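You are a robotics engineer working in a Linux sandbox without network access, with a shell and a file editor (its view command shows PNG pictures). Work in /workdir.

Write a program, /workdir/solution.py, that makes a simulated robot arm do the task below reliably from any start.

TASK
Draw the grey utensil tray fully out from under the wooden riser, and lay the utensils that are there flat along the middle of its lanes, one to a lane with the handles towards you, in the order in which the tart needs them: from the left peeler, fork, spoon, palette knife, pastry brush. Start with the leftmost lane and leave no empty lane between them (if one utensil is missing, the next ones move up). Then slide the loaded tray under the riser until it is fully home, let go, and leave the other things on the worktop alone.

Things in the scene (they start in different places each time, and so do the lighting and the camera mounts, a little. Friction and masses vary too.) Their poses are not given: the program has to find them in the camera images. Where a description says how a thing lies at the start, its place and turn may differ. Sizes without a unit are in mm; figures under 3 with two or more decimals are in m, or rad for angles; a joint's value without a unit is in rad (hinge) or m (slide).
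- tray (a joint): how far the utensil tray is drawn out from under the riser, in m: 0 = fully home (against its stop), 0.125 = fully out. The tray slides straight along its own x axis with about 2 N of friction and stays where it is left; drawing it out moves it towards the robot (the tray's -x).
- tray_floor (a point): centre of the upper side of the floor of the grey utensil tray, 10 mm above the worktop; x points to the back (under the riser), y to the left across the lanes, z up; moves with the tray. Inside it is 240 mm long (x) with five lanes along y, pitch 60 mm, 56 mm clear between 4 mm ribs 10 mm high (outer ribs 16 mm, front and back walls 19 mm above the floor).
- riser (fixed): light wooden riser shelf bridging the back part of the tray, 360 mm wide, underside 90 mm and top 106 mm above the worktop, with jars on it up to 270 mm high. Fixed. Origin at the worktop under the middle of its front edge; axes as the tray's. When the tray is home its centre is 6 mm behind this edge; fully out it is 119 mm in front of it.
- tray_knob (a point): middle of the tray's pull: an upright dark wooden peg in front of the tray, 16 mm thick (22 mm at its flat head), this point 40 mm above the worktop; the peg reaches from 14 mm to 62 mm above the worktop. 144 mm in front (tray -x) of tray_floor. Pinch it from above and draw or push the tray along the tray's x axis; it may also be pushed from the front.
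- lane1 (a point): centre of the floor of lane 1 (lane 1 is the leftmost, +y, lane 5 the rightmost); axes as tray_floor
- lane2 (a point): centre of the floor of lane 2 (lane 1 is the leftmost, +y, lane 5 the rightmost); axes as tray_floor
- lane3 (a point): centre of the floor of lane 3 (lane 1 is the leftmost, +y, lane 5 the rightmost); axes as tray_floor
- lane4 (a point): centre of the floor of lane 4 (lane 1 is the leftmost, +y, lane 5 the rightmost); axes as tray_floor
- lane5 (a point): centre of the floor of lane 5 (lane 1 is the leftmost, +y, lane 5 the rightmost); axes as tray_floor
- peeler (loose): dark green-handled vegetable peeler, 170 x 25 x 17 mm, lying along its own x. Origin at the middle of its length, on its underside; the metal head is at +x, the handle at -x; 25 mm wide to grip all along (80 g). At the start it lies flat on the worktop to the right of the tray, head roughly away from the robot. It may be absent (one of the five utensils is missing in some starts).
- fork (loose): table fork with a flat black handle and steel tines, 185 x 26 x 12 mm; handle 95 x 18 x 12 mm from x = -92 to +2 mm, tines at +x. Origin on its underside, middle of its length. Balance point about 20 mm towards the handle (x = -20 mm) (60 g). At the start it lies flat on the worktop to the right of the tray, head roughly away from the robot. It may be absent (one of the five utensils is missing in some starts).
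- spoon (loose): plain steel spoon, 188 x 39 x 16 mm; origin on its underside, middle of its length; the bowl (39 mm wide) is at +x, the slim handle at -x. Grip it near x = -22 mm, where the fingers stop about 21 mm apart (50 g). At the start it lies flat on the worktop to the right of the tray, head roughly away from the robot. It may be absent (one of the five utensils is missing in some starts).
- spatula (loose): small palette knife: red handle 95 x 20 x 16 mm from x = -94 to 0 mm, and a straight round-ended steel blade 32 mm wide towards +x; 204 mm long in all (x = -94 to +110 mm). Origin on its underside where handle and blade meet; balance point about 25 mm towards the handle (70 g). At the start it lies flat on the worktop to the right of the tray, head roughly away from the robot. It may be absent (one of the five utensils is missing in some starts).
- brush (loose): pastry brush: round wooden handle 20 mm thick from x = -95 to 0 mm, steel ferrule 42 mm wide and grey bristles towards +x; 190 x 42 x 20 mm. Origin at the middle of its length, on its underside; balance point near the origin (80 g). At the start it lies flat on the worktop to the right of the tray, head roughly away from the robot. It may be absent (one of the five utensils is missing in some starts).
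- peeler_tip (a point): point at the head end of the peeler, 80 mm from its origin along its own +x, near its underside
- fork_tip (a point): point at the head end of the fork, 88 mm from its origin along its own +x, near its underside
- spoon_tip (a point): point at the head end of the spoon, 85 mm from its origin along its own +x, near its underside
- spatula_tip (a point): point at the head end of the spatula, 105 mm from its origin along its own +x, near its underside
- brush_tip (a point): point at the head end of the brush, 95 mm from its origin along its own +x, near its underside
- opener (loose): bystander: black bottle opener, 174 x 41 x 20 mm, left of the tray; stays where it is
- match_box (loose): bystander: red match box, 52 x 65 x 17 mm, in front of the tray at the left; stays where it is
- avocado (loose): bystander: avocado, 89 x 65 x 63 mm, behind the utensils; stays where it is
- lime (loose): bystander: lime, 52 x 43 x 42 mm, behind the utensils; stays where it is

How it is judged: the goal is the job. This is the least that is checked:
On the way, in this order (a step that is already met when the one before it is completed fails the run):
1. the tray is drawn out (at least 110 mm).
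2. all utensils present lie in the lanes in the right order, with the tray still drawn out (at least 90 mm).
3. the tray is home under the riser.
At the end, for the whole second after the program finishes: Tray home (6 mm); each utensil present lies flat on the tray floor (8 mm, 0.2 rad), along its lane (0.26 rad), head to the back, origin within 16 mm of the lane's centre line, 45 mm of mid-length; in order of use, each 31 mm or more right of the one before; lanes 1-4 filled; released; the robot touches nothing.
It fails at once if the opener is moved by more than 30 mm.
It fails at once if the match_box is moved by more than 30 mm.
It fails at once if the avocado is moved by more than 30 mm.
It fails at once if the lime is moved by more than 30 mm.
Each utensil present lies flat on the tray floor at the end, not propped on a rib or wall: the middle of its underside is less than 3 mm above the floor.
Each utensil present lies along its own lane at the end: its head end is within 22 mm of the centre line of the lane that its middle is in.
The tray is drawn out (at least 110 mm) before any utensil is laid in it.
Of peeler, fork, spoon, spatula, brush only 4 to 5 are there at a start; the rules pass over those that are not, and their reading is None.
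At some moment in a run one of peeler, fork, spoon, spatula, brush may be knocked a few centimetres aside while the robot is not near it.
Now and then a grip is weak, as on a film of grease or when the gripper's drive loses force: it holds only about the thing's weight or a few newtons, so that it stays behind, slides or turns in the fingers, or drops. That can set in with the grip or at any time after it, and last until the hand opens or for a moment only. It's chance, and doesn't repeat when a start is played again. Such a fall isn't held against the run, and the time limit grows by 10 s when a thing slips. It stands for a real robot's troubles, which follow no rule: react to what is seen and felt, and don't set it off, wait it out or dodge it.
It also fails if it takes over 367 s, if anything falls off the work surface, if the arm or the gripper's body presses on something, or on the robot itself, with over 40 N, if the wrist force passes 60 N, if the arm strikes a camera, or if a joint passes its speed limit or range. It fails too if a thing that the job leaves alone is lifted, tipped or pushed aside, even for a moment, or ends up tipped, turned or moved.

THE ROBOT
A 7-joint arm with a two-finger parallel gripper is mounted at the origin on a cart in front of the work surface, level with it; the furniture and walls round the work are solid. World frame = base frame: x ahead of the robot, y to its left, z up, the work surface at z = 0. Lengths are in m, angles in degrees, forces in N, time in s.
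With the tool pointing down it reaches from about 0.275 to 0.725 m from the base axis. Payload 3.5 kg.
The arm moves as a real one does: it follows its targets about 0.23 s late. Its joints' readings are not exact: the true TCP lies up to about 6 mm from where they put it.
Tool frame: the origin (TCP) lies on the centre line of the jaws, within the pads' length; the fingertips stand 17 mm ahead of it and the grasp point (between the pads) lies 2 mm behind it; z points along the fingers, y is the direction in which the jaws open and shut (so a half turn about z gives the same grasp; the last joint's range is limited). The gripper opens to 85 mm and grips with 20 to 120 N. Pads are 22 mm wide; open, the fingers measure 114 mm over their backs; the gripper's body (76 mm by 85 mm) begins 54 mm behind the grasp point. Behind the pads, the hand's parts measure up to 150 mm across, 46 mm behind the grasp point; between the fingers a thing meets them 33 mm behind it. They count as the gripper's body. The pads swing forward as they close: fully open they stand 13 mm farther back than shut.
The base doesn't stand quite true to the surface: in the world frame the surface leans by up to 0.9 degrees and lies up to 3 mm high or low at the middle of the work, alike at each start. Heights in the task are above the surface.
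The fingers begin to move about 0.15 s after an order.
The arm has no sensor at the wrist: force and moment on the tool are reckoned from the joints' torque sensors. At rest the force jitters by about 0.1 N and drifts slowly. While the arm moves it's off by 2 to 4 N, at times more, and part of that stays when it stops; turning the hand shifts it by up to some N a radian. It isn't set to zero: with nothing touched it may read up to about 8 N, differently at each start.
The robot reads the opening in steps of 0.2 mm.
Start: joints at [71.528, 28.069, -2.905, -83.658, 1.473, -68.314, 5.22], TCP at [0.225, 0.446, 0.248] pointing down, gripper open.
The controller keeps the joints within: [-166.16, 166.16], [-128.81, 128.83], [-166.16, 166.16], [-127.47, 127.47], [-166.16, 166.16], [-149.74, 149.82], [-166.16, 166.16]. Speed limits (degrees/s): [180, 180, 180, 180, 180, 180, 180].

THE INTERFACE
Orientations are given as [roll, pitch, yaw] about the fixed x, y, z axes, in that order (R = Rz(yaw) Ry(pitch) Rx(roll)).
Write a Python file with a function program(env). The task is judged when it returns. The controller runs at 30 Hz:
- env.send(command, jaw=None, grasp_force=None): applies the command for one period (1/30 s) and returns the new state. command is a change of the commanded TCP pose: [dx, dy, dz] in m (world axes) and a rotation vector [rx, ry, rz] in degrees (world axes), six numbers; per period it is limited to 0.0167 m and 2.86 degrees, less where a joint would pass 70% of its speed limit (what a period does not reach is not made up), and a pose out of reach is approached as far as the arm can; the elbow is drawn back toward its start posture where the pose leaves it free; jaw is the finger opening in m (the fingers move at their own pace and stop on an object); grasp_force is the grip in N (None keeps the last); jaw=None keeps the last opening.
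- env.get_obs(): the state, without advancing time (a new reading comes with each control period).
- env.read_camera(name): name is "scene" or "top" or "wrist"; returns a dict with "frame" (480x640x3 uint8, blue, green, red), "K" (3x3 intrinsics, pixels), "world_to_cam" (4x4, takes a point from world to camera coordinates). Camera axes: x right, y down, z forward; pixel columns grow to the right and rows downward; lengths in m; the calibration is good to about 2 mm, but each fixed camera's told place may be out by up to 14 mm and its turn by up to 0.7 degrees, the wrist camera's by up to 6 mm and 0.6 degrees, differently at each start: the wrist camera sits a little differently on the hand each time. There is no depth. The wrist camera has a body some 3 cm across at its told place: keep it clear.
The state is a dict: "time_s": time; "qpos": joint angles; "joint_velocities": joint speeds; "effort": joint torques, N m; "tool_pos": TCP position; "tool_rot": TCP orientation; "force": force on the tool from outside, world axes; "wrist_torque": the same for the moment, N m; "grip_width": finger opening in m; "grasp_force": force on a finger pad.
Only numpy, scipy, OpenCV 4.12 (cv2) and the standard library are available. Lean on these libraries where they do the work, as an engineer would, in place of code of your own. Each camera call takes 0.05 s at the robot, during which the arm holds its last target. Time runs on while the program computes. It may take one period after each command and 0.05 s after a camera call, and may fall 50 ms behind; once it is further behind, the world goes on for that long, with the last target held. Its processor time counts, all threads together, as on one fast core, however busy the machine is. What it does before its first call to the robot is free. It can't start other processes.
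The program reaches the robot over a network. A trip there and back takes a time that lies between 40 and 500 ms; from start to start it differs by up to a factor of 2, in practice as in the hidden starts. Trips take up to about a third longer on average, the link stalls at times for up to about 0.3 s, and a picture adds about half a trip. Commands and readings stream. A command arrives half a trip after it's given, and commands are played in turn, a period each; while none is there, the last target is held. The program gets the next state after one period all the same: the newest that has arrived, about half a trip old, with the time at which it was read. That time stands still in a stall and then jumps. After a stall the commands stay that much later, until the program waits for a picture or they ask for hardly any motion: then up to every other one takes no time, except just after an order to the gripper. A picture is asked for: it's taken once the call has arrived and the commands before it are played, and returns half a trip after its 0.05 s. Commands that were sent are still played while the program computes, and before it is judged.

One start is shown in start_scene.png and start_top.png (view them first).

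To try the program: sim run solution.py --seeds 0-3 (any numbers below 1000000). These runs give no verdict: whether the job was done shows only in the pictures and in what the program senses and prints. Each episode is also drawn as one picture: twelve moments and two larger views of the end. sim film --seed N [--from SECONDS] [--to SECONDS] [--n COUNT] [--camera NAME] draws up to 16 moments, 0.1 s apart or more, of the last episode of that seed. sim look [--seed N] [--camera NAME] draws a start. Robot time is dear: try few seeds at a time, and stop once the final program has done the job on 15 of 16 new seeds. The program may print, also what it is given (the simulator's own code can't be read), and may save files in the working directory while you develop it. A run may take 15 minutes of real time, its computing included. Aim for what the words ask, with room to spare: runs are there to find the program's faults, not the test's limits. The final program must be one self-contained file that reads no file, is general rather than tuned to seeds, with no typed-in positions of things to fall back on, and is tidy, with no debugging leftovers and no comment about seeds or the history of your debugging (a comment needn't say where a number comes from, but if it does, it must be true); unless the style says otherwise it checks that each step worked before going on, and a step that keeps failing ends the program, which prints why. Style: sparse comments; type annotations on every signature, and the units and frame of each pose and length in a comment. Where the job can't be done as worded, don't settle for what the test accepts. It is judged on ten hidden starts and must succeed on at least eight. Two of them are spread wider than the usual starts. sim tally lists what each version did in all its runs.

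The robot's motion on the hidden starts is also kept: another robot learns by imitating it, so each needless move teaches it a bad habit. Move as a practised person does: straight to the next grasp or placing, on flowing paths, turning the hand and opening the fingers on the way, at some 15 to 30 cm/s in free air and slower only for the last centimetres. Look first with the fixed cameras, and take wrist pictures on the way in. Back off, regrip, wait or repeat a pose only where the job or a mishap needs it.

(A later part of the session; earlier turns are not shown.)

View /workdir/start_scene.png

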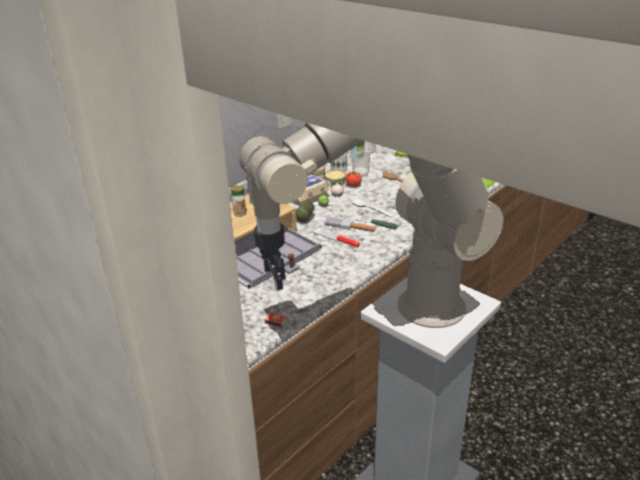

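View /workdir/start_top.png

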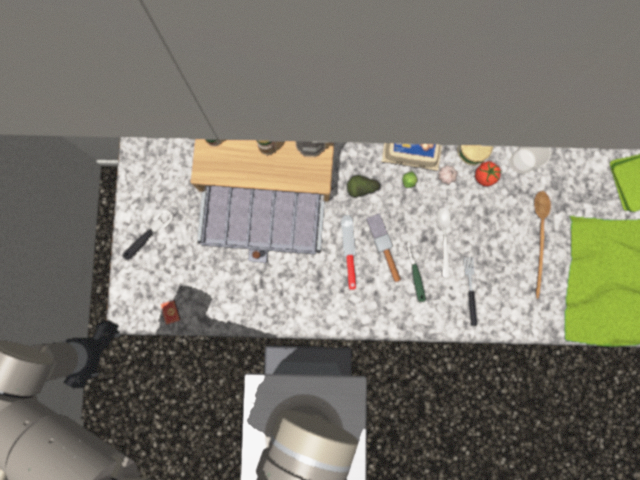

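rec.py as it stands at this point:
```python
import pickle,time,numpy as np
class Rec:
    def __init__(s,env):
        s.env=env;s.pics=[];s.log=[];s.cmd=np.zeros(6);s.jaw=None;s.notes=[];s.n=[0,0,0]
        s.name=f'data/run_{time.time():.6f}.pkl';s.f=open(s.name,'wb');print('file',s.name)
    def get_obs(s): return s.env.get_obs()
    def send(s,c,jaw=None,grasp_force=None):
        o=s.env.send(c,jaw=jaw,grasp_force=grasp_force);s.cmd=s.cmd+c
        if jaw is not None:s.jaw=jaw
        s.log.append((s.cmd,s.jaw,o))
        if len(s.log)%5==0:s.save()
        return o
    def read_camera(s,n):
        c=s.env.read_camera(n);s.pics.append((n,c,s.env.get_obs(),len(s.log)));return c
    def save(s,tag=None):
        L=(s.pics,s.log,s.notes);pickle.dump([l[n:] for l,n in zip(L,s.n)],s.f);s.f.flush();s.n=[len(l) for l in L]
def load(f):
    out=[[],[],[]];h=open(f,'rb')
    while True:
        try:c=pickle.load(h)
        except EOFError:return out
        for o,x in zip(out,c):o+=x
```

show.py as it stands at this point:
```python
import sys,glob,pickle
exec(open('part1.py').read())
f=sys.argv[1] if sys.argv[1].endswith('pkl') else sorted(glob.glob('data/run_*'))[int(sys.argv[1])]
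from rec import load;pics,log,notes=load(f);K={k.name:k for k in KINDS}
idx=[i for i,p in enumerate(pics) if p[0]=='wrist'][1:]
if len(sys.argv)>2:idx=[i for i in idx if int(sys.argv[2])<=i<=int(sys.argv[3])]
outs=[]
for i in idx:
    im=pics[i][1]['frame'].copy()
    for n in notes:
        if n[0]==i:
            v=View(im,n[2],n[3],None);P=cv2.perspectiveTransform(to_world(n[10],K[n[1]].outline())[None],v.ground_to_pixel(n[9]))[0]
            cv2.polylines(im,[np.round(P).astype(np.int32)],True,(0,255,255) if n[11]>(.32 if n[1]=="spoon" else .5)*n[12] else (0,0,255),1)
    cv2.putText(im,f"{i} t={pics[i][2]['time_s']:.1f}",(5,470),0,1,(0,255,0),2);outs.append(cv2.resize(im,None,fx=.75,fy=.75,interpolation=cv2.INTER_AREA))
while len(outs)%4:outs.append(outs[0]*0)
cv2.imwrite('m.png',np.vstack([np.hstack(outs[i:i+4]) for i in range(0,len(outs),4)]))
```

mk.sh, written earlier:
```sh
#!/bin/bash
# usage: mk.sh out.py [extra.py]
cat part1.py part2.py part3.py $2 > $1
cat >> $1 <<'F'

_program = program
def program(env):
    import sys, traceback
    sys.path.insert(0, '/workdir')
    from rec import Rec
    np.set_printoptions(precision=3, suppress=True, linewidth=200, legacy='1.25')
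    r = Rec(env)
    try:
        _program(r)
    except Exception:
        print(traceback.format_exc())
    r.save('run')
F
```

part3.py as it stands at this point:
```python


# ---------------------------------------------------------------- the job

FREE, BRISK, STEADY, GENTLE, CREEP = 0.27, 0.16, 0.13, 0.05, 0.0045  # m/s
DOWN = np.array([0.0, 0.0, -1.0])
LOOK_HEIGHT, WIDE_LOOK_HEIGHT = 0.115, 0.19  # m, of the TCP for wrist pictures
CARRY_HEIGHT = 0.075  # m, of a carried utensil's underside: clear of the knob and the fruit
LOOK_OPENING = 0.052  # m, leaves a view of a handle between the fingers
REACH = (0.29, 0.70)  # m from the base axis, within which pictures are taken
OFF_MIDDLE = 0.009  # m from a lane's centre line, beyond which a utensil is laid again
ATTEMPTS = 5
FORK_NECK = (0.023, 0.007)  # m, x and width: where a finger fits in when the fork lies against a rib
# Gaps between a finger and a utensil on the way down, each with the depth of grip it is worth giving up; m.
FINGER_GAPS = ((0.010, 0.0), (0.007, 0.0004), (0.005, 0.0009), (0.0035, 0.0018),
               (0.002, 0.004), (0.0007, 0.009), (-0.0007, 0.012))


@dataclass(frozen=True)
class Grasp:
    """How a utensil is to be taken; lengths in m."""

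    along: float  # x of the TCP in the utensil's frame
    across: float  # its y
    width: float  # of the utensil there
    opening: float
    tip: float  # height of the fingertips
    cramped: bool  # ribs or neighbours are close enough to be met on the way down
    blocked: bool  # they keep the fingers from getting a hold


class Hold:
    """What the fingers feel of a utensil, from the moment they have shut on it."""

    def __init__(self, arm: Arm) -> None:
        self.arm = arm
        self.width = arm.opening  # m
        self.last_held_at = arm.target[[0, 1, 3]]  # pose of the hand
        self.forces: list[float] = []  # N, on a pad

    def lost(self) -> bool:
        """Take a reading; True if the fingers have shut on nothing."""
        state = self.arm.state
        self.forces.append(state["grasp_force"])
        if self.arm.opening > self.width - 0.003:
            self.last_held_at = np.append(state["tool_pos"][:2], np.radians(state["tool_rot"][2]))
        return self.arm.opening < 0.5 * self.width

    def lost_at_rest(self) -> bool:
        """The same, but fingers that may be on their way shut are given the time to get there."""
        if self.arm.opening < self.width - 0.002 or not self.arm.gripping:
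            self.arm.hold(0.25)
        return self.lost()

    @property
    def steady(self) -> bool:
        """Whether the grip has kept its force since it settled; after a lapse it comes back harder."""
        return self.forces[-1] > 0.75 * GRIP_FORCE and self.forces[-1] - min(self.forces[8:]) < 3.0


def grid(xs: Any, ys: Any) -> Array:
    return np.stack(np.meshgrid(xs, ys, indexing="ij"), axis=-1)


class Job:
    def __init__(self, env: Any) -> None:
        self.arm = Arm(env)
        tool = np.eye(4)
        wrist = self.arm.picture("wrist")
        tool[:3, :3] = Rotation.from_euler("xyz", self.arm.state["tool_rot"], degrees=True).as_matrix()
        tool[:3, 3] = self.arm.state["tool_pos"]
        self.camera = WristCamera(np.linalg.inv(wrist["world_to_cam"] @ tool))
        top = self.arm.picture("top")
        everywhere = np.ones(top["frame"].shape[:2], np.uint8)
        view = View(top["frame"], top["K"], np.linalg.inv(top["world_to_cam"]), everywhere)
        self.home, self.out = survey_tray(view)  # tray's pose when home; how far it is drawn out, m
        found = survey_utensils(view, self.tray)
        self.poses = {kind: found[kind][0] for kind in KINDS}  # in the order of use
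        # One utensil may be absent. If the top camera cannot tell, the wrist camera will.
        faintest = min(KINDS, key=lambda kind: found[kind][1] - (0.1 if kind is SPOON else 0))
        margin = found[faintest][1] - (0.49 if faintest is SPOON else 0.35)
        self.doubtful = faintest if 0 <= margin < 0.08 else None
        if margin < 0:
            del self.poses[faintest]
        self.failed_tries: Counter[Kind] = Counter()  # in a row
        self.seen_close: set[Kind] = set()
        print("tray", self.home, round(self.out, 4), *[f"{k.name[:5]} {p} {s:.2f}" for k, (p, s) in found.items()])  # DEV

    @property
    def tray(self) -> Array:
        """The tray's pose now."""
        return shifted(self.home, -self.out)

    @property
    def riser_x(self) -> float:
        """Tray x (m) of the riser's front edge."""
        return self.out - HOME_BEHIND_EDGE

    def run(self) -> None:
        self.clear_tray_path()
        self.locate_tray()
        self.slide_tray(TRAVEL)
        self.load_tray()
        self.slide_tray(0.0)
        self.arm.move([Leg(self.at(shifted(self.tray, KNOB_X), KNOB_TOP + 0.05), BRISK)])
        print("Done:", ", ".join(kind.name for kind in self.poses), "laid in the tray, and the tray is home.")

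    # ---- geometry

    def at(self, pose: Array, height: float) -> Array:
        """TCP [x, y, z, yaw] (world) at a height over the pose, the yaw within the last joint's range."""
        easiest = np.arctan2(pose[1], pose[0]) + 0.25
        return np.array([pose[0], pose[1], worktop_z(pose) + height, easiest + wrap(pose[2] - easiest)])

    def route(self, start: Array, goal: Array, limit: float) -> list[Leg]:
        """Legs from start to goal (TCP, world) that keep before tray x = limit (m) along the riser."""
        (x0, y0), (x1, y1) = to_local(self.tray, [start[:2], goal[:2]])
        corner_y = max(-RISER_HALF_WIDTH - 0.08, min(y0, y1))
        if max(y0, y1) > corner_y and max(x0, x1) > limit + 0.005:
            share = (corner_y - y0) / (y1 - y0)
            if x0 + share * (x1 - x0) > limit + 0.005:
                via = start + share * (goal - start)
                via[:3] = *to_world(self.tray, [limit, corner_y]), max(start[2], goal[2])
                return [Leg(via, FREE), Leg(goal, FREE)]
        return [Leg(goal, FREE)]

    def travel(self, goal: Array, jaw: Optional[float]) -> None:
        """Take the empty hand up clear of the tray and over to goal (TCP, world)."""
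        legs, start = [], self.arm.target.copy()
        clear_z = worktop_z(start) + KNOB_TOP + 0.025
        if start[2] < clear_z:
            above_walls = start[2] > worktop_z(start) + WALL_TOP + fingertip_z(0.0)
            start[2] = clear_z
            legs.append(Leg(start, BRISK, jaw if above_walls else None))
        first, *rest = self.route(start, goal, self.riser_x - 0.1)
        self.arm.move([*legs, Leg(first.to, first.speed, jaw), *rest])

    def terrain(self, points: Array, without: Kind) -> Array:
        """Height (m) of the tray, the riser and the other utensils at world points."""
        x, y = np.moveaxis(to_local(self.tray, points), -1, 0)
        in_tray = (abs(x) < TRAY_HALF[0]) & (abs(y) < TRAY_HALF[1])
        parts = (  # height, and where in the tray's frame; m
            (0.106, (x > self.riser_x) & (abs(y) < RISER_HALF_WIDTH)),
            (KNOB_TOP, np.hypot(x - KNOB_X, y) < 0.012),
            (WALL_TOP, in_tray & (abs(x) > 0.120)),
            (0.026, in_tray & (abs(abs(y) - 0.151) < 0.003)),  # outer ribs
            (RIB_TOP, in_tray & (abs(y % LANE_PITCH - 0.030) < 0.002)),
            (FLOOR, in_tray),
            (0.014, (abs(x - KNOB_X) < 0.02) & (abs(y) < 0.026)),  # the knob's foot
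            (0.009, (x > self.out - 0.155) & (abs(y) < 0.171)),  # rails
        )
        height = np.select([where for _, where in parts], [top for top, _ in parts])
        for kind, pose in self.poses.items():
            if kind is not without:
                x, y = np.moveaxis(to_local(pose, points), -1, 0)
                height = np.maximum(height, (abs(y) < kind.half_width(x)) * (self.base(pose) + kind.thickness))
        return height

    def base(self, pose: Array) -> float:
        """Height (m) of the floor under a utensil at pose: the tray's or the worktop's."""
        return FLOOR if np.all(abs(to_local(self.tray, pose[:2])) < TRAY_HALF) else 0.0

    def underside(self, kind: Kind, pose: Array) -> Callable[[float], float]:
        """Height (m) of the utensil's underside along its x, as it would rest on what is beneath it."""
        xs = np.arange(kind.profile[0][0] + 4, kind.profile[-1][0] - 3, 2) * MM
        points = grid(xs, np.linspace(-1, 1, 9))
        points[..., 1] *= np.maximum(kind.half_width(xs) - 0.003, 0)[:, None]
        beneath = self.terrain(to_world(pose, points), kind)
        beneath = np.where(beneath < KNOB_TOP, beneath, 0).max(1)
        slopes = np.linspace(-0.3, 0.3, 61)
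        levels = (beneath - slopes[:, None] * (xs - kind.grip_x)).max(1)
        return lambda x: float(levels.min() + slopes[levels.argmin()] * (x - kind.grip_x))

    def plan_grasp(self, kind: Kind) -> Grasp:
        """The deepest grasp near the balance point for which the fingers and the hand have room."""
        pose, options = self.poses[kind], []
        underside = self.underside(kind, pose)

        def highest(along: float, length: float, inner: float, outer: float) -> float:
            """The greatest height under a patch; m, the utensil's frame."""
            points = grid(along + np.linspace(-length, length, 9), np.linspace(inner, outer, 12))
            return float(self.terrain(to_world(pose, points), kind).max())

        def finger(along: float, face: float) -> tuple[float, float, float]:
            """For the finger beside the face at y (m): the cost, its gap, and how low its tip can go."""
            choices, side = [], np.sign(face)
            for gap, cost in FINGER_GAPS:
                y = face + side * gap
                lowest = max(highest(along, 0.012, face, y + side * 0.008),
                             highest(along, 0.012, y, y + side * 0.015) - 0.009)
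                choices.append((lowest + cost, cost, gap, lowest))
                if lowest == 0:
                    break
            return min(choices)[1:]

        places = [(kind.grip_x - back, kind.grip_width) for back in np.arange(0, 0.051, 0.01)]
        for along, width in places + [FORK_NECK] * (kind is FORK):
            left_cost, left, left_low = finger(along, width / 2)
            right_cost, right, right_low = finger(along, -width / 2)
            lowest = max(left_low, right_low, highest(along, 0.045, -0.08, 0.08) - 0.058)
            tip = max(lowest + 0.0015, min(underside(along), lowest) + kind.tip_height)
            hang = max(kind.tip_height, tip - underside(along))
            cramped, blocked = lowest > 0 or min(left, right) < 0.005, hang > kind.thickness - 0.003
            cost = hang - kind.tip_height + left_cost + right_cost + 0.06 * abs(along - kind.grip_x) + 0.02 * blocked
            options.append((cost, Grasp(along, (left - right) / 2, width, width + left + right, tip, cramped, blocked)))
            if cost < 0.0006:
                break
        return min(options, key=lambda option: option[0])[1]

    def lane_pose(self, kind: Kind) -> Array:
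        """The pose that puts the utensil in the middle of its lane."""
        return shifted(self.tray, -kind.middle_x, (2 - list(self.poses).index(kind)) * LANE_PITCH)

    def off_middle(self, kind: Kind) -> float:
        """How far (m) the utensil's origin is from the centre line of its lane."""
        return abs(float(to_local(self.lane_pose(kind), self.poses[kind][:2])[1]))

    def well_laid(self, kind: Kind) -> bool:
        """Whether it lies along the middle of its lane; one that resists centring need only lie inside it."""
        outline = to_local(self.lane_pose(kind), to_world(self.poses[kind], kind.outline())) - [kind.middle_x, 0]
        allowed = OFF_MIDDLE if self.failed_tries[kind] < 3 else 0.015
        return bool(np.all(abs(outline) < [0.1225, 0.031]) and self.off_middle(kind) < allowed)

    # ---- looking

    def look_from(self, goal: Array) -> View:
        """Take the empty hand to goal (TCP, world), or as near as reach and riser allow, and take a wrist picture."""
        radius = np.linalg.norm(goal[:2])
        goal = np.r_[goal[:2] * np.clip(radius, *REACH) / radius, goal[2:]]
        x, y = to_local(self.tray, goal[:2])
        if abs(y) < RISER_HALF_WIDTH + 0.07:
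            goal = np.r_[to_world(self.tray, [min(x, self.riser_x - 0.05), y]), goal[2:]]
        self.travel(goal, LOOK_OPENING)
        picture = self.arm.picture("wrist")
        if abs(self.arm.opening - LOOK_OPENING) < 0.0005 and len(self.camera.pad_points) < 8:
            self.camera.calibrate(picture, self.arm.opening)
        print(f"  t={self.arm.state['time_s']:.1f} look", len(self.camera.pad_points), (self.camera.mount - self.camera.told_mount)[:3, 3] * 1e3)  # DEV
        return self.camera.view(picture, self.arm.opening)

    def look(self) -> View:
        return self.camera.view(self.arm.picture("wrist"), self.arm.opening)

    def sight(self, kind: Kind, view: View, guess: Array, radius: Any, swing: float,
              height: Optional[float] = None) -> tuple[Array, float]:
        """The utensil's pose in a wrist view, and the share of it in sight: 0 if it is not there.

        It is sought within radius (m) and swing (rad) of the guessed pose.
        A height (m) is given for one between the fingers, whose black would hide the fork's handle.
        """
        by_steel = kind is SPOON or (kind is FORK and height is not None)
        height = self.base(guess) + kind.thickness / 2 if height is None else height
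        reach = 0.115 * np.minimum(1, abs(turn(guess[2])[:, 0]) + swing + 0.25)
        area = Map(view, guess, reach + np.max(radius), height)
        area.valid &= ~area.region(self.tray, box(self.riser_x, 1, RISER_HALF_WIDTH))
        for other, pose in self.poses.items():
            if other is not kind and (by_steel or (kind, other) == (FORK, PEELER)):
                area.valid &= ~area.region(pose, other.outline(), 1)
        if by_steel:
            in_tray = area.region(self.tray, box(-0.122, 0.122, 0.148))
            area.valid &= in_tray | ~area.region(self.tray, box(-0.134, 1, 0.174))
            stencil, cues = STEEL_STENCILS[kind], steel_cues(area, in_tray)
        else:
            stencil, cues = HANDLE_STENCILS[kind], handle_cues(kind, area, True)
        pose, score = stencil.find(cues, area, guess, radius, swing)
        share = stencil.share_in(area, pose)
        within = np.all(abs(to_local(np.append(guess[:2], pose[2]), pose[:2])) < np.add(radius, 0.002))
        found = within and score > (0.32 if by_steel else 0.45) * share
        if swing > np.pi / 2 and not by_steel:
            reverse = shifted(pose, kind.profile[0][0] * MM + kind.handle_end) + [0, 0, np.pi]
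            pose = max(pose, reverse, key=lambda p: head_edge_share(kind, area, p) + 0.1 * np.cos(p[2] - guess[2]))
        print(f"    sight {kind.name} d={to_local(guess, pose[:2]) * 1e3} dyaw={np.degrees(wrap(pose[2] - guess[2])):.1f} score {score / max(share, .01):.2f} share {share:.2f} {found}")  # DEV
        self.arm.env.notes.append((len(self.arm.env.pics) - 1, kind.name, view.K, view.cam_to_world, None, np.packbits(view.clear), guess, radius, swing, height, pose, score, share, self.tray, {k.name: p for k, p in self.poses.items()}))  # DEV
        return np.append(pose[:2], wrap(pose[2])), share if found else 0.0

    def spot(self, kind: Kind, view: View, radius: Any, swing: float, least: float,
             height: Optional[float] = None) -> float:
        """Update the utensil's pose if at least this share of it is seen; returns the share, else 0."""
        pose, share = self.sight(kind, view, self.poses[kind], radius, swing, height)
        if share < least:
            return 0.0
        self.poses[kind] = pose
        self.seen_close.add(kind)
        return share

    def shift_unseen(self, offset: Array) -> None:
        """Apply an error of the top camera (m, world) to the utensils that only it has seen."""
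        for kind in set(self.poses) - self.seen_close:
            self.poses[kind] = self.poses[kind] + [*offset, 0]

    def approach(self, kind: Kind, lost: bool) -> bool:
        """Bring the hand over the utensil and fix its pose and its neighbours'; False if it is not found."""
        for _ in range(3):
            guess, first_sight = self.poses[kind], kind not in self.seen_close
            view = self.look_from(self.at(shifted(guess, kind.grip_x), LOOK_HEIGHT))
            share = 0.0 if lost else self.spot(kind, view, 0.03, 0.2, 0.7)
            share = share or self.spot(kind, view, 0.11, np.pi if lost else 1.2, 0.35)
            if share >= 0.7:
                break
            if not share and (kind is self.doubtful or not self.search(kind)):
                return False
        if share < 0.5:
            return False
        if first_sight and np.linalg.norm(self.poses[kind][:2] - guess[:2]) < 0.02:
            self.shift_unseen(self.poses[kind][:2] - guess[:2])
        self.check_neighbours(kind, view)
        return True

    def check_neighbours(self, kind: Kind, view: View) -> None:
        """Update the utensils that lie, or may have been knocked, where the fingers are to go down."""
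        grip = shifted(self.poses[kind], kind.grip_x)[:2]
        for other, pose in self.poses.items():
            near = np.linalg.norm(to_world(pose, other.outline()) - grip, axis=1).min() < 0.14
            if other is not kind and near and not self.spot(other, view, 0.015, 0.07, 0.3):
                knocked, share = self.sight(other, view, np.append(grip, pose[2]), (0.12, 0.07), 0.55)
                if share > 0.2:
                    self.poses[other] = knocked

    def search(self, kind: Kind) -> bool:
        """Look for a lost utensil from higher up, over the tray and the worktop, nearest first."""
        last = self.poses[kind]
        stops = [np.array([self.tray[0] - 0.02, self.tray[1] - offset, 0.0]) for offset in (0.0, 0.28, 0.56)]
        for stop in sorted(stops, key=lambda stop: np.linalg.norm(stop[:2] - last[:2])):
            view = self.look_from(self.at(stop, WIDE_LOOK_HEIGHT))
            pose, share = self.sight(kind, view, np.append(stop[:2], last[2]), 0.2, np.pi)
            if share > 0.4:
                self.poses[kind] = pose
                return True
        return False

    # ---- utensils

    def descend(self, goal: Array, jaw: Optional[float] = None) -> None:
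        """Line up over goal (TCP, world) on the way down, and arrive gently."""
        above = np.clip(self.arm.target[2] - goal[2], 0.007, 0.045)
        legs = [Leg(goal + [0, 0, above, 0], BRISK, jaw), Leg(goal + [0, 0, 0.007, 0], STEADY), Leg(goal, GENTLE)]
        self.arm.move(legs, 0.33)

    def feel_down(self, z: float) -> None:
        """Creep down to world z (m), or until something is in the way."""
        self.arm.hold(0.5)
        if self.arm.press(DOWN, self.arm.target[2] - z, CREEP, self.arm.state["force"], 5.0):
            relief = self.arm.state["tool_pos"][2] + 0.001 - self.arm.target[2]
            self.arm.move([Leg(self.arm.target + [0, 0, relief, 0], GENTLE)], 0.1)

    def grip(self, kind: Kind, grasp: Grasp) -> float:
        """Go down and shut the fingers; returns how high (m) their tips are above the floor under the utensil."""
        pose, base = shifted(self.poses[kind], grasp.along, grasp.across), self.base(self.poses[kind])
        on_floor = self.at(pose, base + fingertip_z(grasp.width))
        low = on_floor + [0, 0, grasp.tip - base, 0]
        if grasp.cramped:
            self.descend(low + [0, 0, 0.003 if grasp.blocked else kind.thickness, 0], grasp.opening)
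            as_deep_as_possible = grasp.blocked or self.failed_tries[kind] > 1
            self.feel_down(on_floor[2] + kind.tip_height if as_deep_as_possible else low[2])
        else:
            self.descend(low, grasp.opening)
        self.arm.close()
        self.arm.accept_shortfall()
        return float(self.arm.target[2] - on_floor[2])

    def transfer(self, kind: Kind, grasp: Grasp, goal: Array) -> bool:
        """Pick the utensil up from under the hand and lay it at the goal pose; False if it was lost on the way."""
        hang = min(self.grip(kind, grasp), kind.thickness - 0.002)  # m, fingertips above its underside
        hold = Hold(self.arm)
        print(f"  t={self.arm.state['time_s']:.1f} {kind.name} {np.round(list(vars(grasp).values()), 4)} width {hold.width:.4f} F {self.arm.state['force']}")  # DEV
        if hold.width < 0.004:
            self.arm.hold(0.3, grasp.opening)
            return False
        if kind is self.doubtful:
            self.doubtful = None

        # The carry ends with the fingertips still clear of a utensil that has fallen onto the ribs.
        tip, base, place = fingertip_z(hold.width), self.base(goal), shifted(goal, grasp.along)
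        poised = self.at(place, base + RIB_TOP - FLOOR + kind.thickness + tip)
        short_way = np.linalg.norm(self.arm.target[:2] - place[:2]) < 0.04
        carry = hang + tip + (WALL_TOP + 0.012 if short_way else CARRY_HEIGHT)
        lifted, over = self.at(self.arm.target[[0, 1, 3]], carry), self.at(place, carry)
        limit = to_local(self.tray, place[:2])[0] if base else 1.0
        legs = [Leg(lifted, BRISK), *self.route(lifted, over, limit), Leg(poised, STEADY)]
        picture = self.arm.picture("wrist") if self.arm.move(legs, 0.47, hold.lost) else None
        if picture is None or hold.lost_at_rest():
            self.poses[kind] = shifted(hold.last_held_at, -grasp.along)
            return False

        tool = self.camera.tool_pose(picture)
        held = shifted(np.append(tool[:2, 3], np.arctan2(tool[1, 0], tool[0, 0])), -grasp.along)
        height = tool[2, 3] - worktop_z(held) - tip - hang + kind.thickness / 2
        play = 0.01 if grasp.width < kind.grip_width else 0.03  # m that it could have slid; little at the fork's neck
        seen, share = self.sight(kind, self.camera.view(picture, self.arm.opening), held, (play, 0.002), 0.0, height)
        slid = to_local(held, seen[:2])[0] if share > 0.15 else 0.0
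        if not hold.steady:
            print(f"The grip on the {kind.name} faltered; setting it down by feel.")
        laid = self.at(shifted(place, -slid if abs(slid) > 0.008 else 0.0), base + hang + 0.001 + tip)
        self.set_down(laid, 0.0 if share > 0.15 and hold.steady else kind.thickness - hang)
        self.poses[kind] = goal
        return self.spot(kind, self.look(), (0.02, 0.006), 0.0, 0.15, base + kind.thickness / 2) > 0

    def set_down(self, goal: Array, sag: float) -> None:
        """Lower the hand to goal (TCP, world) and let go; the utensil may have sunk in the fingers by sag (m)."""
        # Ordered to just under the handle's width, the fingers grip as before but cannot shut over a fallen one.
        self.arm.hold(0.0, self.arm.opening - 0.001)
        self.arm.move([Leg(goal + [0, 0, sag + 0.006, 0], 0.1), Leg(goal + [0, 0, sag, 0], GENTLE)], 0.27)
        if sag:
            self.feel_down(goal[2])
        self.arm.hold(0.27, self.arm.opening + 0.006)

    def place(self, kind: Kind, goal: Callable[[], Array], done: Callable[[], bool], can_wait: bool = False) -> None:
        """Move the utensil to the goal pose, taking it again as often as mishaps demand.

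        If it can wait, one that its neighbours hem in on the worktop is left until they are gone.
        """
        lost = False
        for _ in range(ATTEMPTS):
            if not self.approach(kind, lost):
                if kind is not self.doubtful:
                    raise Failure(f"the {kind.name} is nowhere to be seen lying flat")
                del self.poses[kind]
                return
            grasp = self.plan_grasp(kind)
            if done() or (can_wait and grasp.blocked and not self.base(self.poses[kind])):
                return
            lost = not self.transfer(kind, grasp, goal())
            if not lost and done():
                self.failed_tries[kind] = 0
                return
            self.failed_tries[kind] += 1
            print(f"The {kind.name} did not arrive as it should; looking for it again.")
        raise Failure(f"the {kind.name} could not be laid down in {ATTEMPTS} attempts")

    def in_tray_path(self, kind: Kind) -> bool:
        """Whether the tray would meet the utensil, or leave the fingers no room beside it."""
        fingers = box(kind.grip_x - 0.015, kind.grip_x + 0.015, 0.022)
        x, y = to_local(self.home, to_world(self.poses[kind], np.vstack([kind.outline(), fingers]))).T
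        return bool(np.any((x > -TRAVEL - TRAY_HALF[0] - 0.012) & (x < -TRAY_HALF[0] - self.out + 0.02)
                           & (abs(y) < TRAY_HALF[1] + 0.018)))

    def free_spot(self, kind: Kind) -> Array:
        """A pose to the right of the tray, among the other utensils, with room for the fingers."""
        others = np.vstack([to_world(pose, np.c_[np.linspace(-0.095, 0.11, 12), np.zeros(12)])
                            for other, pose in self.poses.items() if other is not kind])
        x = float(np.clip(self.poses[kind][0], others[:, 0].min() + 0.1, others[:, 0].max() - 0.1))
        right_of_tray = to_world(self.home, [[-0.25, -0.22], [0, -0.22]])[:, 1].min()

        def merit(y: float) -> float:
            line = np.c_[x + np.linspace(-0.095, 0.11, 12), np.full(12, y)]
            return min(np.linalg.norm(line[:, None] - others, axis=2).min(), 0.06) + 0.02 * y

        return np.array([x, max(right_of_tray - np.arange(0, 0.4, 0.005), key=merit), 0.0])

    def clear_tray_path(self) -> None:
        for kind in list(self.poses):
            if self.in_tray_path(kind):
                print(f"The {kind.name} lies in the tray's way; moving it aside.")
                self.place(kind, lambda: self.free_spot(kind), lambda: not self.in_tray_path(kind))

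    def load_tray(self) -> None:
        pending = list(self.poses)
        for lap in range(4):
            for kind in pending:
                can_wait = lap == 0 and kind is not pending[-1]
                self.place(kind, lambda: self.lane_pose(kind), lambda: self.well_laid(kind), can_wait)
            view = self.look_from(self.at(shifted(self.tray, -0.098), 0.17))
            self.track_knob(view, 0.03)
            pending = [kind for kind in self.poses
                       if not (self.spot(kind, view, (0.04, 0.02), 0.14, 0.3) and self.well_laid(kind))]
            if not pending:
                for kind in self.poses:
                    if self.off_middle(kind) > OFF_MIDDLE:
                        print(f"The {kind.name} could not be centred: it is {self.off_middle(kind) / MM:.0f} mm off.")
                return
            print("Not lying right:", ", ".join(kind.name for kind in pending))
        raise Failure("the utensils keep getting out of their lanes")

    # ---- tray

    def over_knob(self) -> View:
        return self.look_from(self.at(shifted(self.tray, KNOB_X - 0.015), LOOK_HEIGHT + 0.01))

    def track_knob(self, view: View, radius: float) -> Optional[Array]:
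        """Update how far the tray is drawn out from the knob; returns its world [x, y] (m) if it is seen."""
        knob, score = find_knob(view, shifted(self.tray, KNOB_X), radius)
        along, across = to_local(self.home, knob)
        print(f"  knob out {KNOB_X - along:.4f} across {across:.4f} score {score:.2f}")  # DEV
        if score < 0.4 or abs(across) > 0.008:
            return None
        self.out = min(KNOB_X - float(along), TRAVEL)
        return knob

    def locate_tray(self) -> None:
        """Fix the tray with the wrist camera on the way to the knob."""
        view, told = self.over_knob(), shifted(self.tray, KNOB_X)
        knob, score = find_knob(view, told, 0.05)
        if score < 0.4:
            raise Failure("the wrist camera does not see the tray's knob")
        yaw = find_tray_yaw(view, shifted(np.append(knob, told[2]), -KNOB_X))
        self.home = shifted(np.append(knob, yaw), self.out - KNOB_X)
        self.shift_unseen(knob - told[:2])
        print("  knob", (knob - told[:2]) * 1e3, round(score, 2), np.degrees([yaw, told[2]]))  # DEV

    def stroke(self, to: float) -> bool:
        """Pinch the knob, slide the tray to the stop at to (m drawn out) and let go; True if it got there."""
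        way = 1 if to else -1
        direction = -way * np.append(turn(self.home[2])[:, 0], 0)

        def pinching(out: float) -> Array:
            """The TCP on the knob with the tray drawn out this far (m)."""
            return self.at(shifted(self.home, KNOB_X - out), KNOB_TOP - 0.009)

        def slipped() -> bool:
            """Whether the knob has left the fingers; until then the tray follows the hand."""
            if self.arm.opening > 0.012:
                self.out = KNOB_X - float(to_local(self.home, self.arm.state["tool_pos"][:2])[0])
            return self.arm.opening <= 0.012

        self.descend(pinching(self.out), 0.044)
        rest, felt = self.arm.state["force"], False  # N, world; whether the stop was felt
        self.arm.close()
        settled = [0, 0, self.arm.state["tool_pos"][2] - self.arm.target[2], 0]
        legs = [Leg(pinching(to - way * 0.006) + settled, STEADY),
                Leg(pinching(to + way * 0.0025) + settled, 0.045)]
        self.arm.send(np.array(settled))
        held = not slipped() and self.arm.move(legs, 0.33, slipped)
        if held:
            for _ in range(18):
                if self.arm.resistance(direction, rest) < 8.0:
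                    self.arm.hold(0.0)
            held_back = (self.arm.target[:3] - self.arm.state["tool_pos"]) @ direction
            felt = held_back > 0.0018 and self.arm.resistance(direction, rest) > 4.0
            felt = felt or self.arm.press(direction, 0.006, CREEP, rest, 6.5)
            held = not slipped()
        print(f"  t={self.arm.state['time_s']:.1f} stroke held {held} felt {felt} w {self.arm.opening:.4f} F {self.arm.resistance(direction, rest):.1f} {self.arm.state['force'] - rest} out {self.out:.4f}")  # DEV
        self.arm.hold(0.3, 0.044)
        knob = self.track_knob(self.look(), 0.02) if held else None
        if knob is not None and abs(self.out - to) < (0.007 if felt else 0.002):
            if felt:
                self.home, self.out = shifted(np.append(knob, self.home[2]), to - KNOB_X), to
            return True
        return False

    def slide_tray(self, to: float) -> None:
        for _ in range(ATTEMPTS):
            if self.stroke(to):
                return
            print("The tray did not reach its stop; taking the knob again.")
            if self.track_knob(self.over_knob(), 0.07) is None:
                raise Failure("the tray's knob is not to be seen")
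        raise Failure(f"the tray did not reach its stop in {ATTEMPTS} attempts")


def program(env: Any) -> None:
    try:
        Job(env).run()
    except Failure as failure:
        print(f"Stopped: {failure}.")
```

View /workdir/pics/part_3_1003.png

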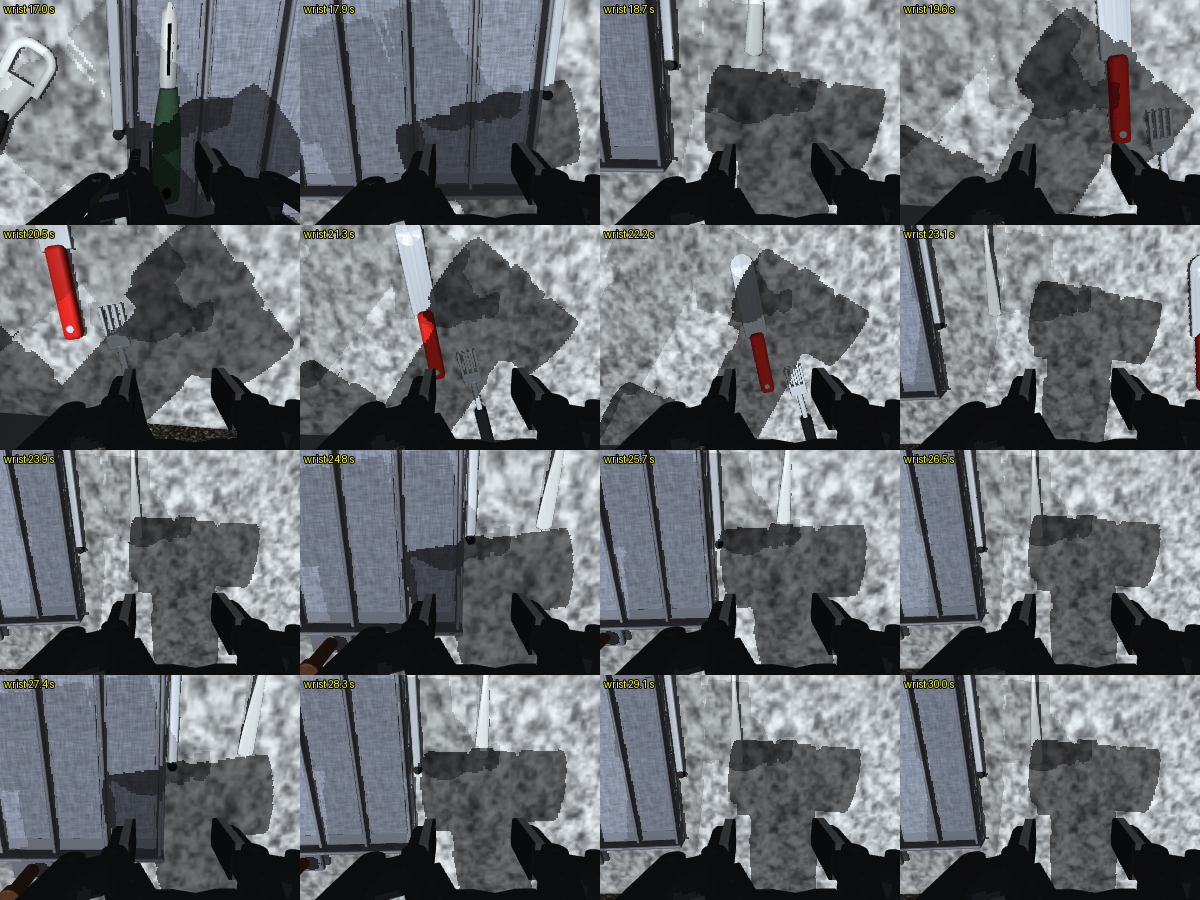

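```bash
cd /workdir && cat > t_cov.py <<'E'
exec(open('part1.py').read()+open('part2.py').read())
from rec import load
pics,log,notes=load('data/run_1799228061.916129.pkl')
o=pics[0][2];T=np.eye(4);T[:3,:3]=Rotation.from_euler('xyz',o['tool_rot'],degrees=True).as_matrix();T[:3,3]=o['tool_pos']
cam=WristCamera(np.linalg.inv(pics[0][1]['world_to_cam']@T))
v=cam.view(pics[2][1],.052)
for h in (.115,.19,.22):
    T=np.diag([1.,-1,-1,1]);T[2,3]=h
    a=Map(View(v.frame,v.K,T@cam.mount,v.clear),np.zeros(2),(.3,.3),.008)
    print(h,[(y,(np.flatnonzero(a.valid[300+y])[[0,-1]]-300).tolist()) for y in (-200,-160,-120,-80,-40,0,40,80,120,160,200) if a.valid[300+y].any()])
E
python3 t_cov.py
```

```text
0.115 [(-120, [-54, 113]), (-80, [-30, 113]), (-40, [-109, 114]), (0, [-109, 114]), (40, [-24, 114]), (80, [-54, 114]), (120, [-60, 114]), (160, [-79, 106])]
0.19 [(-200, [-92, -22]), (-160, [-92, 129]), (-120, [-64, 129]), (-80, [-165, 129]), (-40, [-165, 129]), (0, [-165, 129]), (40, [-53, 129]), (80, [-66, 129]), (120, [-92, 129]), (160, [-104, 130]), (200, [-123, 130])]
0.22 [(-200, [-107, 88]), (-160, [-107, 135]), (-120, [-188, 135]), (-80, [-187, 135]), (-40, [-187, 135]), (0, [-187, 136]), (40, [-142, 136]), (80, [-76, 136]), (120, [-108, 136]), (160, [-113, 136]), (200, [-133, 136])]
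```

```bash
cd /workdir && python3 - <<'E'
s=open('part3.py').read()
def rep(a,b):
    global s
    assert s.count(a)==1,a
    s=s.replace(a,b)
old=s[s.index("    def approach("):s.index("    def check_neighbours(")]
rep(old,'''    def approach(self, kind: Kind, lost: bool) -> bool:
        """Bring the hand over the utensil and fix its pose and its neighbours'; False if it is not there."""
        for _ in range(3):
            guess, first_sight = self.poses[kind], kind not in self.seen_close
            view = self.look_from(self.at(shifted(guess, kind.grip_x), LOOK_HEIGHT))
            share = 0.0 if lost else self.spot(kind, view, 0.03, 0.2, 0.7)
            share = share or self.spot(kind, view, 0.11, np.pi if lost else 1.2, 0.3)
            if not share or share >= 0.7:
                break
        if share < 0.5:
            return False
        if first_sight and np.linalg.norm(self.poses[kind][:2] - guess[:2]) < 0.02:
            self.shift_unseen(self.poses[kind][:2] - guess[:2])
        self.check_neighbours(kind, view)
        return True

''')
old=s[s.index("    def search("):s.index("    # ---- utensils")]
rep(old,'''    def search(self, kind: Kind, last: Array) -> bool:
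        """Seek a utensil from higher up and approach it: first about its last pose, then over the whole work."""
        sweep = [np.array([x, self.tray[1] + y, 0.0]) for x in (0.34, 0.51) for y in (0.07, -0.21, -0.49)]  # poses
        sweep.sort(key=lambda stop: np.linalg.norm(stop[:2] - last[:2]))
        for stop in (np.append(last[:2] - [0.115, 0], 0), *sweep):
            view = self.look_from(self.at(stop, WIDE_LOOK_HEIGHT))
            in_view = np.append(stop[:2] + [0.06, 0], last[2])
            self.poses[kind], share = self.sight(kind, view, in_view, 0.2, np.pi)
            if share > 0.35 and self.approach(kind, True):
                return True
        return False

''')
rep('''            if not self.approach(kind, lost):
                if kind is not self.doubtful:
                    raise Failure(f"the {kind.name} is nowhere to be seen lying flat")
                del self.poses[kind]
                return
''','''            last = self.poses[kind]
            if not self.approach(kind, lost):
                if kind is self.doubtful:
                    del self.poses[kind]
                    return
                if not self.search(kind, last):
                    raise Failure(f"the {kind.name} is nowhere to be seen lying flat")
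''')
open('part3.py','w').write(s)
E
./mk.sh dev.py && sim run dev.py --seeds 1003 | cut -c1-170; python3 show.py -1 6 13
```

View /workdir/m.png

```text
seed 1003: ran (55.41 s, 1.03 s of it while the program computed)
  peaks (forces smoothed over 0.04 s; joint_speed as a share of its limit): {'wrist_N': 26.77, 'joint_speed': 0.24}
  printed:
    file data/run_1799228679.446786.pkl
    tray [0.608 0.218 0.039] 0.0225 palet [ 0.46  -0.328  0.206] 0.68 peele [ 0.474 -0.232  0.203] 0.52 brush [ 0.79  -0.501 -0.006] 0.11 fork [ 0.39  -0.447  0.089] 0.69
      t=3.1 look 2 [ 3.516 -0.119 -0.05 ]
      knob [ 0.964 -4.996] 0.67 [1.957 2.257]
      t=6.3 stroke held True felt True w 0.0206 F 8.4 [ 8.596 -5.36  -7.532] out 0.1244
      knob out 0.1242 across -0.0003 score 0.71
      t=9.5 look 4 [ 3.562 -0.073 -0.115]
        sight peeler d=[-5.81 -6.77] dyaw=0.2 score 0.79 share 1.00 True
        sight palette knife d=[1.553 0.32 ] dyaw=0.3 score 0.71 share 0.47 True
      t=11.1 peeler [-0.02   0.     0.025  0.045  0.005  0.     0.   ] width 0.0244 F [0.395 5.868 6.348]
        sight peeler d=[ 0.282 -0.377] dyaw=0.0 score 0.81 share 0.75 True
        sight peeler d=[ 0.778 -0.359] dyaw=0.0 score 0.80 share 0.82 True
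      t=20.0 look 6 [ 3.564 -0.053 -0.107]
        sight fork d=[-28.969  28.401] dyaw=-12.3 score 0.07 share 0.86 False
        sight fork d=[-66.296  41.316] dyaw=4.5 score 0.40 share 0.59 False
      t=21.2 look 8 [ 3.565 -0.081 -0.194]
        sight fork d=[-13.973  38.008] dyaw=10.2 score 0.66 share 1.00 True
      t=22.4 look 8 [ 3.565 -0.081 -0.194]
        sight fork d=[-0.913  0.038] dyaw=0.3 score 0.67 share 1.00 True
        sight palette knife d=[-3.487 -1.659] dyaw=-0.2 score 0.70 share 0.35 True
      t=24.0 fork [-0.02   0.     0.018  0.038  0.003  0.     0.   ] width 0.0173 F [ 0.246  6.43  15.377]
        sight fork d=[0.063 0.115] dyaw=0.0 score 0.97 share 1.00 True
        sight fork d=[-0.274  0.063] dyaw=0.0 score 0.87 share 1.00 True
      t=32.2 look 8 [ 3.565 -0.081 -0.194]
        sight spoon d=[ 2.967 -0.066] dyaw=-0.6 score 0.53 share 0.93 True
      t=33.8 spoon [-0.022  0.     0.025  0.045  0.003  0.     0.   ] width 0.0262 F [0.038 4.403 7.246]
        sight spoon d=[-3.79  -0.585] dyaw=0.0 score 0.80 share 0.65 True
        sight spoon d=[-3.243  0.026] dyaw=0.0 score 0.74 share 0.67 True
      t=40.9 look 8 [ 3.565 -0.081 -0.194]
        sight palette knife d=[0.88  0.484] dyaw=-0.3 score 0.79 share 1.00 True
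      t=42.5 palette knife [-0.025  0.     0.02   0.04   0.004  0.     0.   ] width 0.0193 F [ 1.679  6.874 20.122]
        sight palette knife d=[ 1.008 -0.571] dyaw=0.0 score 0.79 share 0.63 True
        sight palette knife d=[ 1.034 -0.409] dyaw=0.0 score 0.79 share 0.73 True
      t=48.5 look 8 [ 3.565 -0.081 -0.194]
      knob out 0.1242 across 0.0001 score 0.70
        sight peeler d=[-0.224  1.229] dyaw=-2.0 score 0.79 share 1.00 True
        sight fork d=[0.287 0.436] dyaw=0.1 score 0.79 share 1.00 True
        sight spoon d=[1.937 1.265] dyaw=0.2 score 0.71 share 0.70 True
        sight palette knife d=[-1.011  1.637] dyaw=-0.3 score 0.80 share 1.00 True
      t=52.4 stroke held True felt True w 0.0206 F 7.5 [-7.41  -2.714 16.708] out -0.0017
      knob out 0.0001 across -0.0009 score 0.70
    Done: peeler, fork, spoon, palette knife laid in the tray, and the tray is home.
seed 1003 drawn, picture: /workdir/pics/film_37_1003.png
1 run
```

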